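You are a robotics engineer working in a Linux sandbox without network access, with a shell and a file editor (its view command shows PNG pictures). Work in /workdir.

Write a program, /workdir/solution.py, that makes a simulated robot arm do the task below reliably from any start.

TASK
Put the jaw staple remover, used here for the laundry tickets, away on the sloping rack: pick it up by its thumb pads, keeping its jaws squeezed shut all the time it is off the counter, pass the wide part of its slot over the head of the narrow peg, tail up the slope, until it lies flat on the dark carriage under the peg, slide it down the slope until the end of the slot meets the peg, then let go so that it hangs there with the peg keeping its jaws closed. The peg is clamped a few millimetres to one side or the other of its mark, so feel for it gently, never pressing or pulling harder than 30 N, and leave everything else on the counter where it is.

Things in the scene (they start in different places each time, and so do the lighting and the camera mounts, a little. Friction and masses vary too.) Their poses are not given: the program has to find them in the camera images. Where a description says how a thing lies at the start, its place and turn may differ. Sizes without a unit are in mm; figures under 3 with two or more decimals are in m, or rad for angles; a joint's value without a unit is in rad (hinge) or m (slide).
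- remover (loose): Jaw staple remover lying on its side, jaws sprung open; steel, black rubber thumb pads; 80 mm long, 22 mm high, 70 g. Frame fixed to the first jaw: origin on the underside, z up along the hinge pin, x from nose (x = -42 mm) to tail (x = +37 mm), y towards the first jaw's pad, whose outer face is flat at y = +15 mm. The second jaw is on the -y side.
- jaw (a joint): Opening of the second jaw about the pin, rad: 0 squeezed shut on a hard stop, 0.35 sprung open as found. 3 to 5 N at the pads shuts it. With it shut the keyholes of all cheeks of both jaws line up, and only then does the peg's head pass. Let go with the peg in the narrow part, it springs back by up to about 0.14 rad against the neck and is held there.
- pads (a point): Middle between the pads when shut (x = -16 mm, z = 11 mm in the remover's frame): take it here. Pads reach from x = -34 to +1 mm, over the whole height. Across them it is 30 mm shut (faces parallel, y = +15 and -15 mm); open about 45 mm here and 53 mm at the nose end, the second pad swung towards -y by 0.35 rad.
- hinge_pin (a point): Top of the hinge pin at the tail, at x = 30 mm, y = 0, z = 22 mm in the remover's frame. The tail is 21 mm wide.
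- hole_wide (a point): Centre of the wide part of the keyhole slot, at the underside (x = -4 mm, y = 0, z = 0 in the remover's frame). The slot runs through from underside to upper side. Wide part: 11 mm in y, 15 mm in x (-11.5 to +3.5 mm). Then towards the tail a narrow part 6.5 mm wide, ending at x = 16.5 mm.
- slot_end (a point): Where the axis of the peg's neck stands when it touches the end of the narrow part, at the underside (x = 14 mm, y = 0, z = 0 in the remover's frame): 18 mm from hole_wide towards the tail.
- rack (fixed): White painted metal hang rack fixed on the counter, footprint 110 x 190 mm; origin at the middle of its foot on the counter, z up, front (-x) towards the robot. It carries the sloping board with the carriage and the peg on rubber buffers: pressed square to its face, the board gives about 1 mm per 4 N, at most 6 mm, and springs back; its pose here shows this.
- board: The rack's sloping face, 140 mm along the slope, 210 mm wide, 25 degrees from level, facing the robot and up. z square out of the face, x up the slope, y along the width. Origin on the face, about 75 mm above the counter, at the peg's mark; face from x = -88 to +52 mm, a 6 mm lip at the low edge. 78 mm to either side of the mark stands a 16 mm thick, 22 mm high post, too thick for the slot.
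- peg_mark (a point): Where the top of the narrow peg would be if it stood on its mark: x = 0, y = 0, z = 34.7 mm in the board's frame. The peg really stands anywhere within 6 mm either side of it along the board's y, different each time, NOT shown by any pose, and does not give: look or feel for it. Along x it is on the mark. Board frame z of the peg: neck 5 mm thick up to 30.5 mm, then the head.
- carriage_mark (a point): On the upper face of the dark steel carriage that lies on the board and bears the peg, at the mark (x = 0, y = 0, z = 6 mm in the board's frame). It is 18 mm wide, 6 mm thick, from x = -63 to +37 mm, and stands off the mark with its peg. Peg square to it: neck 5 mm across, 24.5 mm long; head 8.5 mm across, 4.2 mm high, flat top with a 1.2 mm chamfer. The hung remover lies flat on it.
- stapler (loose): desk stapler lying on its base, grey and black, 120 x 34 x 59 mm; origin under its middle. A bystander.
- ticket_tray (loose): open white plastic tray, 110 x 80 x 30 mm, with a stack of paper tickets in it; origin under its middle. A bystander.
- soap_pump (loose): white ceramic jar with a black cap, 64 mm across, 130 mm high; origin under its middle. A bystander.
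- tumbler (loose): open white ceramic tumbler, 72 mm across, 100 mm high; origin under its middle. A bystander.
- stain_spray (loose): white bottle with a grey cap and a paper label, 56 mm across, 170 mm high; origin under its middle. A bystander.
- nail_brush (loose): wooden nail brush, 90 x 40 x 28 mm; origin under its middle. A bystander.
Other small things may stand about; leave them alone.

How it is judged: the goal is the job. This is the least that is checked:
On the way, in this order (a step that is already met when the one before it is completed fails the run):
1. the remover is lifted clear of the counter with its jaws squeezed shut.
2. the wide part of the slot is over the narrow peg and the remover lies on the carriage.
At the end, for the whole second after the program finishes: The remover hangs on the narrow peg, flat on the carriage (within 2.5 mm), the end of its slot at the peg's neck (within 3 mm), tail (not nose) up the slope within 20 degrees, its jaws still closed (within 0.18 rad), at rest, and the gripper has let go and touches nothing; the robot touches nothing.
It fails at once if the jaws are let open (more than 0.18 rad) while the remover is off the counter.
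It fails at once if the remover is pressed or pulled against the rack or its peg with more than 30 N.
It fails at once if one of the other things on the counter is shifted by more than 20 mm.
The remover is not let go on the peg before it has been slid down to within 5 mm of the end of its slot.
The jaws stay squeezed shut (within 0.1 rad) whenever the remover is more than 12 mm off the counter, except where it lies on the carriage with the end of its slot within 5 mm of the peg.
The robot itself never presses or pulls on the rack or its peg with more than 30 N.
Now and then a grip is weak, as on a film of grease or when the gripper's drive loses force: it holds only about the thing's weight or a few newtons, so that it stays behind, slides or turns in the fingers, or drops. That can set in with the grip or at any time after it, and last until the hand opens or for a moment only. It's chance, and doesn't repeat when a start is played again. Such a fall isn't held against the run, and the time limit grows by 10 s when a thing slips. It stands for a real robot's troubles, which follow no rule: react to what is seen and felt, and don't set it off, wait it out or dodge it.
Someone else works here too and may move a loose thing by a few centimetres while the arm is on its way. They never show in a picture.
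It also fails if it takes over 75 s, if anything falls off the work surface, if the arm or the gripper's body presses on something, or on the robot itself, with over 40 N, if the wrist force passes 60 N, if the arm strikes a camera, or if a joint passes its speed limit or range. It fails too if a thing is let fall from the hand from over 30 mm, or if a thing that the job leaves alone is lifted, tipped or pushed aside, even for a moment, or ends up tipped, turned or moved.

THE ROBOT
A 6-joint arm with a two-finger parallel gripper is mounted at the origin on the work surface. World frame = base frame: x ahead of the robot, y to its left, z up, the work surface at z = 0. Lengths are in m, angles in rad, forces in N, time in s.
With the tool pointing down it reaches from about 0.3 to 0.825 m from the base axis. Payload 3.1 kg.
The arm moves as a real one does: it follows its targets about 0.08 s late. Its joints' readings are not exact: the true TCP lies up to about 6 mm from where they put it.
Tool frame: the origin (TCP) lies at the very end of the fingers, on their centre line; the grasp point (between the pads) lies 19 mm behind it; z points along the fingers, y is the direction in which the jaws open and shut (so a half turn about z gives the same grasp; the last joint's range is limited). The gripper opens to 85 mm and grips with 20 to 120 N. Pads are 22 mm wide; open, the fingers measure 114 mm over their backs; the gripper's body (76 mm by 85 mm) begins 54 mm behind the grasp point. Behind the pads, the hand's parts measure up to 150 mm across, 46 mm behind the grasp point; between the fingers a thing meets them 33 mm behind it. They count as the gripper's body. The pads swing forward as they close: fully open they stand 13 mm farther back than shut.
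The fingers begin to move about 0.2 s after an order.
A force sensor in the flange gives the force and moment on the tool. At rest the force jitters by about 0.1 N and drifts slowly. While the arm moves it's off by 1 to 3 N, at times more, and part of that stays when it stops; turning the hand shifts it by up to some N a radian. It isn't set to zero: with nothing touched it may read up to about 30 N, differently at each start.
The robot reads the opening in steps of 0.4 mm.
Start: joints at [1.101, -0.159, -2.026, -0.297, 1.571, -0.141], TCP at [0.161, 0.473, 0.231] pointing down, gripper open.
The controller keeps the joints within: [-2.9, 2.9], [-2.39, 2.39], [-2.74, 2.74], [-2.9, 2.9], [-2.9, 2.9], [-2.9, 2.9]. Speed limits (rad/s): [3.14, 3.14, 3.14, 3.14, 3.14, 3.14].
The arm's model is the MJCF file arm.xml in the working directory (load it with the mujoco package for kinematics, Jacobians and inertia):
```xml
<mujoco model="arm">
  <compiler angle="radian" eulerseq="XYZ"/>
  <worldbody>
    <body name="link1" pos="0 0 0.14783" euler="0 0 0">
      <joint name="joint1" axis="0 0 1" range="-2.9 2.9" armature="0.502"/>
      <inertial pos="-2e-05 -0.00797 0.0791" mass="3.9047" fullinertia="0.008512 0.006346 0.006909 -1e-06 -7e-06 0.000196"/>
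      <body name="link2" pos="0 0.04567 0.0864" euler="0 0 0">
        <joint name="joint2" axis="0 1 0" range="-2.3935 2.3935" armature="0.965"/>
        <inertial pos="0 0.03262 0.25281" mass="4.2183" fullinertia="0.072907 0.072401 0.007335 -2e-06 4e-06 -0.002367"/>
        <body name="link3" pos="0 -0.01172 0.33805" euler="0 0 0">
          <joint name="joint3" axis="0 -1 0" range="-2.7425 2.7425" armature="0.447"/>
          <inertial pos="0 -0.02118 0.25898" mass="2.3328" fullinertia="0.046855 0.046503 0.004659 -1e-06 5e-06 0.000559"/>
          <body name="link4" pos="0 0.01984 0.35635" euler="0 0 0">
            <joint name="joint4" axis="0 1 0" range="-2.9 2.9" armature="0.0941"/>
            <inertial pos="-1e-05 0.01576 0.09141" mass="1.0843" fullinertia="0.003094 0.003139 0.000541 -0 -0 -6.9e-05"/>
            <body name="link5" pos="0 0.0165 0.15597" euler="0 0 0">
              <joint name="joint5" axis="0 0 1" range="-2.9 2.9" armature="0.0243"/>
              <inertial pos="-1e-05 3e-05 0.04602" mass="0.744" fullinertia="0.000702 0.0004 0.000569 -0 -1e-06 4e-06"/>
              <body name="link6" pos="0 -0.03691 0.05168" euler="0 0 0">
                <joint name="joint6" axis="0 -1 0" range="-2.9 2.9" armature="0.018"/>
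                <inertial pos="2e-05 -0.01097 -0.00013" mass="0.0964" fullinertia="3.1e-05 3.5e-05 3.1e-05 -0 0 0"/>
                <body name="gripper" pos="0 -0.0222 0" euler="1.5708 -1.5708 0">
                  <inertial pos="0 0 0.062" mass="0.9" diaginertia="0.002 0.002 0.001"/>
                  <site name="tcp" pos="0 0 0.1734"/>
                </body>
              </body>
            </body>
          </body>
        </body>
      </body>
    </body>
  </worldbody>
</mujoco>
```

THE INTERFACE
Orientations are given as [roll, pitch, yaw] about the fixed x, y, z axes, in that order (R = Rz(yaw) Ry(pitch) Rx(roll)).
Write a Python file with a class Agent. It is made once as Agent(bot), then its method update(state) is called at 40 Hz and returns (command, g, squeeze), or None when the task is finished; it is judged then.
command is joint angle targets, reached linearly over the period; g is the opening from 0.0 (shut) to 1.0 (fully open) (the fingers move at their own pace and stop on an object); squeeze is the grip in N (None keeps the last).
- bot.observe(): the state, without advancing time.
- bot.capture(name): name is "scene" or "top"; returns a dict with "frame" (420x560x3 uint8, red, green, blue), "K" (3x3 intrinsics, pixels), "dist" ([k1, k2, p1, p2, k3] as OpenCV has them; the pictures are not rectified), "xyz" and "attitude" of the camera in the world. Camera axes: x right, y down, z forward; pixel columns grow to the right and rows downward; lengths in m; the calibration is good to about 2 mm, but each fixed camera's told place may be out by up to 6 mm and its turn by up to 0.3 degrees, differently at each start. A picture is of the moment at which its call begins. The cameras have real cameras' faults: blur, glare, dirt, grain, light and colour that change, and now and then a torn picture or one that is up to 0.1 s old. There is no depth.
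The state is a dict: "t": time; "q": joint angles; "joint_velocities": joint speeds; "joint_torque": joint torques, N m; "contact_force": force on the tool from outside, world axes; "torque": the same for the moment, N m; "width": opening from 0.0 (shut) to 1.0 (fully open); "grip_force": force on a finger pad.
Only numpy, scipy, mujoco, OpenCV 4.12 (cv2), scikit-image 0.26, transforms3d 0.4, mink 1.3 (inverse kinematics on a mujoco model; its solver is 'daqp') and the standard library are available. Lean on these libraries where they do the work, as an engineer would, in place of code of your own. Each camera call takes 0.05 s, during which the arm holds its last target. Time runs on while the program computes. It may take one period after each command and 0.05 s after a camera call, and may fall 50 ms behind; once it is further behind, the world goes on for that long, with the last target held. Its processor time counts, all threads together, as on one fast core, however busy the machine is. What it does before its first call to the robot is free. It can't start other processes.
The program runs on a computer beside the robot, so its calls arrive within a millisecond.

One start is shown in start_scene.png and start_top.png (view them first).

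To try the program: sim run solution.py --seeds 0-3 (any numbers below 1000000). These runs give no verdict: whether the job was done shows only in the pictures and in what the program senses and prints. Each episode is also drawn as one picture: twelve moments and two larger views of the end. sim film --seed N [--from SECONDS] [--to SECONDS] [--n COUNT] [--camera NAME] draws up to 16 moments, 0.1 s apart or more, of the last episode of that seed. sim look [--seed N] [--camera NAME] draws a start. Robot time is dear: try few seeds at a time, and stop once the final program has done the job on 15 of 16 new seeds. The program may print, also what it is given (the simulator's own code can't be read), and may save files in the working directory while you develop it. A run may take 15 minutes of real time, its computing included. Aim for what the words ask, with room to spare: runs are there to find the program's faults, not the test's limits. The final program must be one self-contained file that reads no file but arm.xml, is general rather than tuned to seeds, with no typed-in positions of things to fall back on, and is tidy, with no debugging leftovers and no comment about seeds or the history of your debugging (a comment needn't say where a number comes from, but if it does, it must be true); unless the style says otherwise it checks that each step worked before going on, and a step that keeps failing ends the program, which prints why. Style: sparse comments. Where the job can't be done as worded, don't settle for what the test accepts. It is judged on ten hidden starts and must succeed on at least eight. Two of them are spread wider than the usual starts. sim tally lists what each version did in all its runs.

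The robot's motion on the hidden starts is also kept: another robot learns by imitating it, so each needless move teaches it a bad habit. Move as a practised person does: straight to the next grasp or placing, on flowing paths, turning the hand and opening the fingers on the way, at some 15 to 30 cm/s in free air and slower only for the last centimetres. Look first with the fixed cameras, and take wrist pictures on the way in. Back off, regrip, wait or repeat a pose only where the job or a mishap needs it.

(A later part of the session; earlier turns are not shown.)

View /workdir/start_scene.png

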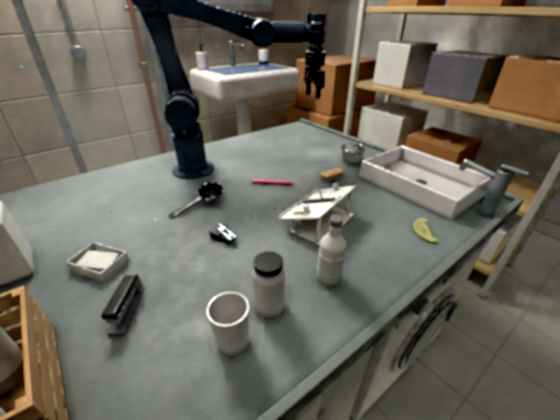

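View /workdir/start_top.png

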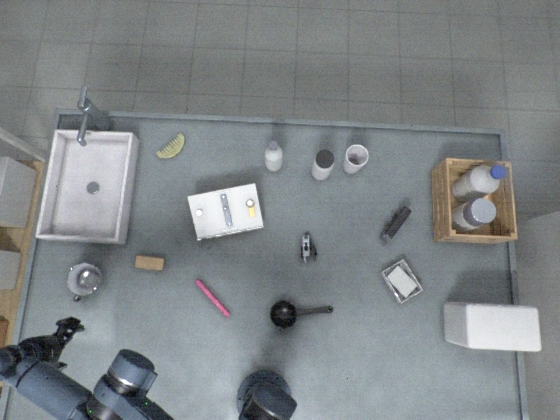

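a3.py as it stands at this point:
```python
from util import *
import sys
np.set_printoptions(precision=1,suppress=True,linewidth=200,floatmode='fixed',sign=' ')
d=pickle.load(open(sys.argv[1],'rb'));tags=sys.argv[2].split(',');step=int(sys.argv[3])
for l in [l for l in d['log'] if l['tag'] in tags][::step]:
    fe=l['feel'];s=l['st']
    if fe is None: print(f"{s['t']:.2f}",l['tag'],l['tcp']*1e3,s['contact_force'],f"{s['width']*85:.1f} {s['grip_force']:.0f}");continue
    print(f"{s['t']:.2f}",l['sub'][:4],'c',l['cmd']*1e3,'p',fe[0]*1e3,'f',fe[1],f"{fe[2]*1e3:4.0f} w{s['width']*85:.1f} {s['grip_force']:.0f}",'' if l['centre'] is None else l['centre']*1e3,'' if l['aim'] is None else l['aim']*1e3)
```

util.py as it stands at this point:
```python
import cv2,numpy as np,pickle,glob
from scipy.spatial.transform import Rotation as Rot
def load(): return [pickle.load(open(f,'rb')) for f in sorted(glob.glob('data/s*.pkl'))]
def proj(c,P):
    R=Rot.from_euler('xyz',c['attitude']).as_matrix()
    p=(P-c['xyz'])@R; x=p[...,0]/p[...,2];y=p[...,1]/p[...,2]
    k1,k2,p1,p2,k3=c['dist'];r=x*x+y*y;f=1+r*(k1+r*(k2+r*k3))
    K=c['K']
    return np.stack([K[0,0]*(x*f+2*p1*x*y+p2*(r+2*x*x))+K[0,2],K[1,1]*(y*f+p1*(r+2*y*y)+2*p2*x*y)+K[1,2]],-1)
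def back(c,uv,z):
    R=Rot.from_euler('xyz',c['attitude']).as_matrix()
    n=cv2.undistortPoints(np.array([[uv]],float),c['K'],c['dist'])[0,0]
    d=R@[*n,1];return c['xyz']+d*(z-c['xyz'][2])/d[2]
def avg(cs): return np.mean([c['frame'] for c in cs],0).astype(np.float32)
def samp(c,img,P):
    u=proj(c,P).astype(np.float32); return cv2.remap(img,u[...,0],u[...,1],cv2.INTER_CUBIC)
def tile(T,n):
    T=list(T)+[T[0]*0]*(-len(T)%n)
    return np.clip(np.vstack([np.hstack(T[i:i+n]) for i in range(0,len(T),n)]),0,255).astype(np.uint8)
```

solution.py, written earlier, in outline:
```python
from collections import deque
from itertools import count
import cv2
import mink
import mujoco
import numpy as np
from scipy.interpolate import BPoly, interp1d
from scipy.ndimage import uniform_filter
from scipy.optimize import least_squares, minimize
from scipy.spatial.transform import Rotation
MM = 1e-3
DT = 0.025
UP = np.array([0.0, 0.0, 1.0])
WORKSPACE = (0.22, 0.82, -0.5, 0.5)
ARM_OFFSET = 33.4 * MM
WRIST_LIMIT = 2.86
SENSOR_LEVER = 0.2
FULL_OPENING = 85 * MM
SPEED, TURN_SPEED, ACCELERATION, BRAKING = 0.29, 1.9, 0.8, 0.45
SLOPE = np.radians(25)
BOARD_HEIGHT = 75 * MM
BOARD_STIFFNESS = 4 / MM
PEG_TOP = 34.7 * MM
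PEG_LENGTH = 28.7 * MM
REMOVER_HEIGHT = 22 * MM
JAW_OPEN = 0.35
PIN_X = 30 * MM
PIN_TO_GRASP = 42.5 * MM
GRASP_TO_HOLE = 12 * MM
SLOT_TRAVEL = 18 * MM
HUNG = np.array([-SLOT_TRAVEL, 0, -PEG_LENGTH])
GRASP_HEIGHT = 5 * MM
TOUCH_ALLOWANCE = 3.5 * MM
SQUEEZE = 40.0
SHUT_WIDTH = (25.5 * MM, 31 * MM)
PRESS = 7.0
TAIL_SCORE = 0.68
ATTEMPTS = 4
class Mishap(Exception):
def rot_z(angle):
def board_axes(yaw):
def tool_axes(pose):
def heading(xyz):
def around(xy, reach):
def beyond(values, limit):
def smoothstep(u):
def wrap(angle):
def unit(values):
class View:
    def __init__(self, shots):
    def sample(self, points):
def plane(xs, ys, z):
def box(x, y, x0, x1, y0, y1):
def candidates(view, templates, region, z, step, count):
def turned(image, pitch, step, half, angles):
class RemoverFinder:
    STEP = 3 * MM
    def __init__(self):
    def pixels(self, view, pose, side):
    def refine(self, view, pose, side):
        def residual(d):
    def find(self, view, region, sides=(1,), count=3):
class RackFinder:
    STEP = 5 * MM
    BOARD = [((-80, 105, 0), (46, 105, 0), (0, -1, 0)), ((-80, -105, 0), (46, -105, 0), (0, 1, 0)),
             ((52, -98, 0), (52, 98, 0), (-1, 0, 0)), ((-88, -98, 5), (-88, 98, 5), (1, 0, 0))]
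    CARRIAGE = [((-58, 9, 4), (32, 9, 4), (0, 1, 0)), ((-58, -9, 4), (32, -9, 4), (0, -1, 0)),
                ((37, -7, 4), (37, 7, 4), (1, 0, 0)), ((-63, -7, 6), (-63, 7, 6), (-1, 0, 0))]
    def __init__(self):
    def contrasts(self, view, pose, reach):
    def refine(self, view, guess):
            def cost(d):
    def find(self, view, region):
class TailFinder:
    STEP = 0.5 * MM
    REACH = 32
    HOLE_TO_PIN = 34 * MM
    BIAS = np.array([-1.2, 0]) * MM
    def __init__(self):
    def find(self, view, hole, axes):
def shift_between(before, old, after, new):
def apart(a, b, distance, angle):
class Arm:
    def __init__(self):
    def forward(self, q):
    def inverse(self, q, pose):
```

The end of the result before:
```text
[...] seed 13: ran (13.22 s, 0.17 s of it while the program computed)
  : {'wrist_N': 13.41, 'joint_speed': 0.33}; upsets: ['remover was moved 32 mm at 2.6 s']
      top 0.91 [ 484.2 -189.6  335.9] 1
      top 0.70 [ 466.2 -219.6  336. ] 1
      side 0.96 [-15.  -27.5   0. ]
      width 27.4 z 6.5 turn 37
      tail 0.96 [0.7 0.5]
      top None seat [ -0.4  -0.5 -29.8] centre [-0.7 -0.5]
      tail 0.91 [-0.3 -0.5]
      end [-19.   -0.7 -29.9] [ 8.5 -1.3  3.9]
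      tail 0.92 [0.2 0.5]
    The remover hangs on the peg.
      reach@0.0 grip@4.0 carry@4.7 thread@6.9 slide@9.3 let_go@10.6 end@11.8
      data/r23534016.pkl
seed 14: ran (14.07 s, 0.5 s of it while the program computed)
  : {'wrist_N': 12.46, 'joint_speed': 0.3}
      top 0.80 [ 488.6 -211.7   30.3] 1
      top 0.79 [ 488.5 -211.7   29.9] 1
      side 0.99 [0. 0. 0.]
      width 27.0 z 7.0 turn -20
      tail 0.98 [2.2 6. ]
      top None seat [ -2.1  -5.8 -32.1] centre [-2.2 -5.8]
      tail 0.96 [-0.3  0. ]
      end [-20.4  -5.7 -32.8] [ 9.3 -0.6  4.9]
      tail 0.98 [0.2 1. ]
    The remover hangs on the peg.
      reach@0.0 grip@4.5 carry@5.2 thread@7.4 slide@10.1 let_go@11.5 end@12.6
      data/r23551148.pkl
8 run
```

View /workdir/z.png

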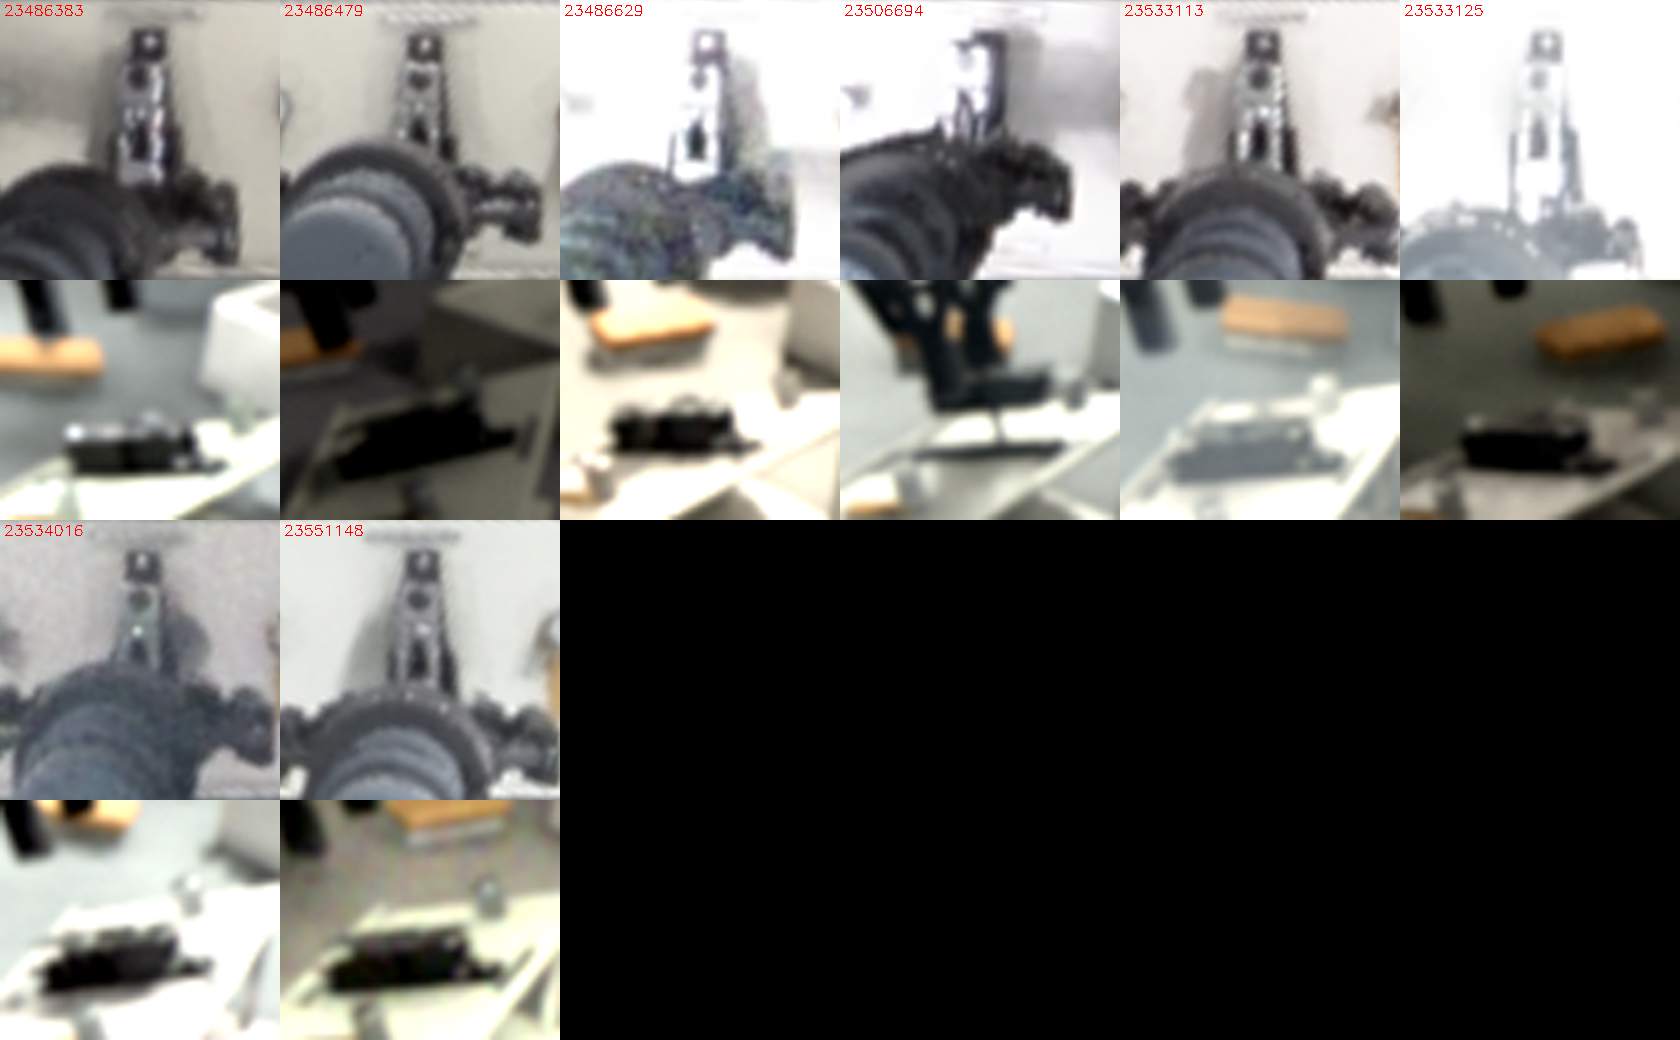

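```bash
cd /workdir; python a3.py data/r23506694.pkl thread,slide 12 | head -24;  python a3.py data/r23506694.pkl recover 6; cat > v6.py <<'E'
from util import *
from solution import *
T=[[],[],[]]
for f in sorted(glob.glob('data/r*.pkl'))[4:]:
    d=pickle.load(open(f,'rb'));B=d['board'];L=d['log']
    tp=[l for l in L if l['tag']=='thread']
    if not tp: continue
    P=[p for p in d['pics'] if p[1]=='top' and p[0]>tp[0]['st']['t']]
    sl=[l for l in L if l['tag']=='slide' and l['st']['t']<=P[1][0]][-1]['feel'][0]
    for k in range(3):
        p=P[k];h=HUNG
        if k==0: h=[l for l in L if l['st']['t']==p[0]][0]['feel'][0]-[sl[0]+.0186,sl[1],0]
        a=View([p[2]]).sample(plane(np.arange(-30,60,.4)*MM,np.arange(-25,25,.4)*MM,.022)@B.T+d['peg']+B@h)
        T[k].append(a.T[::-1,::-1])
cv2.imwrite('z.png',np.vstack([tile(t,15) for t in T]))
E
python v6.py
```

View /workdir/z.png

```text
6.33 line c [-0.0  0.0 19.4] p [-5.7  1.8 20.9] f [-1.2  0.7 -1.2]   92 w27.0 39  
6.67 line c [-0.9  0.1 13.6] p [-1.1  1.6 14.6] f [ 0.1  0.1  0.2]   10 w27.0 39  
6.97 line c [-6.7  0.7 10.1] p [-1.4  1.2 12.8] f [ 0.1  0.1  0.3]    8 w27.0 39  
7.28 sink c [-10.2   1.0   6.5] p [-8.9 -0.0  7.9] f [-0.2  0.0  0.3]   24 w27.0 39 [-10.2   1.0] 
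7.58 sink c [-10.2   1.0   1.2] p [-12.5  -0.2   1.7] f [-0.0  0.1  0.0]   -5 w27.0 40 [-10.2   1.0] 
7.88 sink c [-10.2   1.0  -4.1] p [-11.1   0.9  -2.9] f [-1.0 -0.1  2.3]   -2 w27.0 40 [-10.2   1.0] 
8.18 sink c [-8.3  2.1 -5.7] p [-9.3  1.6 -4.7] f [ 0.8  0.8  1.1]   26 w27.0 40 [-8.3  2.9] [-7.5  0.0]
8.47 sink c [ -8.3   2.8 -11.5] p [-8.3  2.0 -9.4] f [ 0.1 -0.2  0.6]    2 w27.0 39 [-8.3  2.9] [-7.5  0.0]
8.78 sink c [ -8.3   2.9 -21.1] p [ -8.1   1.2 -18.4] f [ 0.1 -0.1 -0.1]  -24 w27.0 39 [-8.3  2.9] [-7.5  0.0]
9.07 sink c [ -8.3   2.9 -29.7] p [ -8.4   2.1 -28.3] f [-0.1  0.1 -0.1]   44 w27.0 39 [-8.3  2.9] [-7.5  0.0]
9.38 pull c [ -8.7   2.8 -32.7] p [ -8.0   2.5 -32.0] f [-2.0 -0.6  3.7]  -15 w27.0 40  
9.68 pull c [-13.8   2.5 -33.2] p [ -8.6   3.0 -31.5] f [ 1.4  0.2  1.9]   -2 w27.0 40  
9.97 pull c [-18.3   2.6 -33.0] p [-14.8   1.7 -32.3] f [ 2.9  0.1  5.9]   10 w27.0 40  
10.28 pull c [-23.4   2.6 -32.5] p [-20.4   1.8 -32.2] f [ 2.8  0.1  5.2]   -0 w27.0 40  
10.62 pull c [-21.2   5.0 -32.9] p [-21.6   1.8 -31.8] f [ 5.2  0.5  3.4]   53 w27.0 39  
10.93 pull c [-23.6   5.3 -32.5] p [-21.6   1.8 -32.1] f [ 5.1  0.1  5.1]   59 w27.0 39  
11.22 pull c [-23.3   5.2 -32.2] p [-21.6   1.8 -31.9] f [ 7.1  0.1  4.2]   66 w27.0 39  
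11.53 pull c [-20.9   5.2 -32.1] p [-21.6   1.8 -32.2] f [ 6.2 -0.1  5.5]   57 w27.0 39  
11.82 pull c [-21.3   6.9 -31.4] p [-21.6   1.9 -32.3] f [ 7.4 -2.4  5.8]   32 w27.0 39  
12.12 pull c [-20.0   3.5 -30.5] p [-21.6   1.9 -32.4] f [ 5.8 -1.8  6.0]   46 w27.0 39  
12.43 pull c [-21.2   4.2 -30.0] p [-21.6   1.8 -31.9] f [ 7.3  0.8  4.5]   60 w27.0 40  
12.72 pull c [-20.3   1.3 -30.0] p [-21.6   1.8 -31.8] f [ 5.0  0.9  3.7]   37 w27.0 40  
13.03 pull c [-18.7  -0.9 -30.8] p [-21.6   1.6 -31.0] f [ 6.5  2.0  0.9]   75 w27.0 39  
13.32 pull c [-20.3  -3.3 -31.2] p [-21.5   1.6 -31.7] f [ 2.5  0.7  3.5]   24 w27.0 40  
17.40 with c [-20.1   6.3 -29.5] p [-21.6   1.3 -31.6] f [ 6.7 -0.6  3.3]    2 w27.0 40  
17.55 with c [-15.8   4.5 -28.2] p [-21.3   2.4 -31.8] f [-1.6 -3.2  3.6] -126 w27.0 40  
17.70 with c [-13.7   3.1 -27.7] p [-19.2   2.1 -30.6] f [-1.4 -1.3  0.9]  -49 w27.0 40  
17.85 with c [-10.7   2.3 -27.7] p [-14.9   2.0 -29.4] f [-0.9 -1.5 -1.3]  -55 w27.0 40  
18.00 with c [ -8.3   1.8 -27.7] p [-10.5   1.9 -28.4] f [-0.0 -0.6 -0.8]  -18 w27.0 40  
18.15 with c [ -7.7   1.8 -23.1] p [ -8.4   2.7 -26.3] f [-0.2 -0.1 -4.0]    1 w27.0 40  
18.30 with c [ -9.3   1.8 -21.3] p [ -4.3   3.7 -19.7] f [ 0.4  0.1  0.2]   -2 w27.0 40  
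18.45 with c [-10.1   1.8 -17.8] p [ -8.8   2.2 -20.6] f [-0.2  0.1 -0.9]   10 w27.0 40  
18.60 with c [ -9.3   2.4 -15.3] p [ -9.2   1.7 -16.4] f [ 2.1  2.0 -8.2]   40 w27.0 40  
18.75 with c [ -7.6   3.4 -15.3] p [ -9.4   1.6 -16.0] f [ 3.5  1.3 -7.5]   30 w27.0 40  
18.90 with c [ -5.4   3.7 -16.0] p [-10.4   1.4 -16.9] f [-1.3 -0.3 -4.2]  -24 w27.0 41  
19.05 with c [ -5.8   3.7 -13.8] p [ -6.4   2.1 -15.3] f [-0.0 -0.5  0.5]   -1 w27.0 41  
19.20 with c [ -7.5   3.7 -13.8] p [ -4.8   2.2 -13.5] f [ 0.5 -0.4 -1.1]  -10 w27.0 41  
19.35 with c [ -9.2   3.5 -13.8] p [ -6.0   2.2 -13.8] f [ 0.8 -0.9 -0.1]  -17 w27.0 41  
19.50 with c [-9.0  3.0 -8.7] p [ -7.9   2.6 -11.6] f [ 0.1  0.1 -1.1]   25 w27.0 41  
19.65 with c [-7.7  3.0 -7.4] p [-8.0  3.8 -7.1] f [ 3.9  0.3 -9.3]   17 w27.0 40  
19.80 with c [-5.4  3.1 -7.8] p [-8.9  3.7 -7.8] f [ 3.5  0.2 -7.2]    6 w27.0 40  
19.95 with c [-4.5  3.1 -5.9] p [-8.8  3.7 -8.4] f [ 0.9 -0.1 -5.5]   -3 w27.0 41  
20.10 with c [-4.4  3.1 -5.2] p [-8.4  3.7 -7.4] f [-2.5 -0.5 -8.3]  -23 w27.0 41  
20.25 with c [-6.0  2.9 -5.5] p [-8.2  3.8 -7.2] f [-3.3 -0.7 -8.0]  -11 w27.0 41  
20.40 with c [-8.0  2.7 -6.3] p [-8.0  3.9 -7.0] f [-4.9 -1.0 -9.7]  -26 w27.0 41  
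20.55 with c [-12.0   2.9 -10.3] p [-6.8  4.2 -5.1] f [ -3.7   1.4 -13.9]    0 w27.0 40  
20.70 with c [-12.2   4.4 -12.4] p [-7.3  4.1 -7.7] f [ 3.4  2.3 -7.2]   66 w27.0 41  
20.85 with c [-12.0   4.7 -10.7] p [-8.0  3.9 -8.4] f [ 0.4  0.0 -6.0]   13 w27.0 41  
21.00 with c [-11.5   4.7  -8.5] p [-8.6  4.0 -8.9] f [ 2.4  0.1 -4.2]   19 w27.0 41  
21.15 with c [-8.1  4.7 -7.0] p [-9.2  3.9 -8.1] f [ 5.2  0.7 -7.7]   44 w27.0 40  
21.30 with c [-4.8  4.9 -5.6] p [-9.1  3.9 -8.6] f [ 1.3 -0.2 -5.3]    2 w27.0 41  
21.45 with c [-4.4  4.9 -4.6] p [-8.7  3.9 -7.7] f [-2.1 -0.5 -8.3]  -16 w27.0 41  
21.60 with c [-5.9  4.7 -5.4] p [-8.4  4.0 -7.4] f [-3.5 -0.7 -8.5]  -29 w27.0 41  
21.75 with c [-7.8  4.2 -6.4] p [-8.3  4.1 -7.2] f [ -4.8  -1.3 -10.3]  -38 w27.0 41  
21.90 with c [-12.3   3.5 -10.7] p [-6.6  4.9 -5.7] f [ -4.5  -0.8 -14.1]  -39 w27.0 40  
22.05 with c [-12.6   3.5 -13.2] p [-7.1  5.0 -8.0] f [ 3.4  0.2 -7.5]   34 w27.0 40  
22.20 with c [-11.6   3.5 -11.7] p [-7.3  4.9 -8.6] f [ 2.4  0.2 -6.1]   38 w27.0 41  
22.35 with c [-11.0   3.5  -9.5] p [-7.8  4.8 -8.9] f [ 2.5  0.2 -5.0]   26 w27.0 41  
22.50 with c [-9.7  3.6 -8.8] p [-7.9  4.8 -7.9] f [ 3.6  0.6 -8.2]   49 w27.0 40  
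22.65 with c [-7.0  3.7 -8.3] p [-8.5  4.7 -8.4] f [ 5.2  0.7 -6.6]   53 w27.0 40  
22.80 with c [-5.6  3.8 -6.7] p [-8.3  4.7 -8.5] f [ 1.0 -0.3 -6.2]   -0 w27.0 41  
22.95 with c [-5.5  3.8 -6.1] p [-8.2  4.7 -7.7] f [-0.5  0.3 -7.7]   -7 w27.0 41  
23.10 with c [-6.2  4.1 -6.5] p [-8.0  4.7 -7.5] f [-3.4  0.8 -8.2]  -11 w27.0 41  
23.25 with c [-7.8  4.4 -6.7] p [-8.0  4.7 -7.6] f [-3.3  0.8 -8.0]  -15 w27.0 41
```

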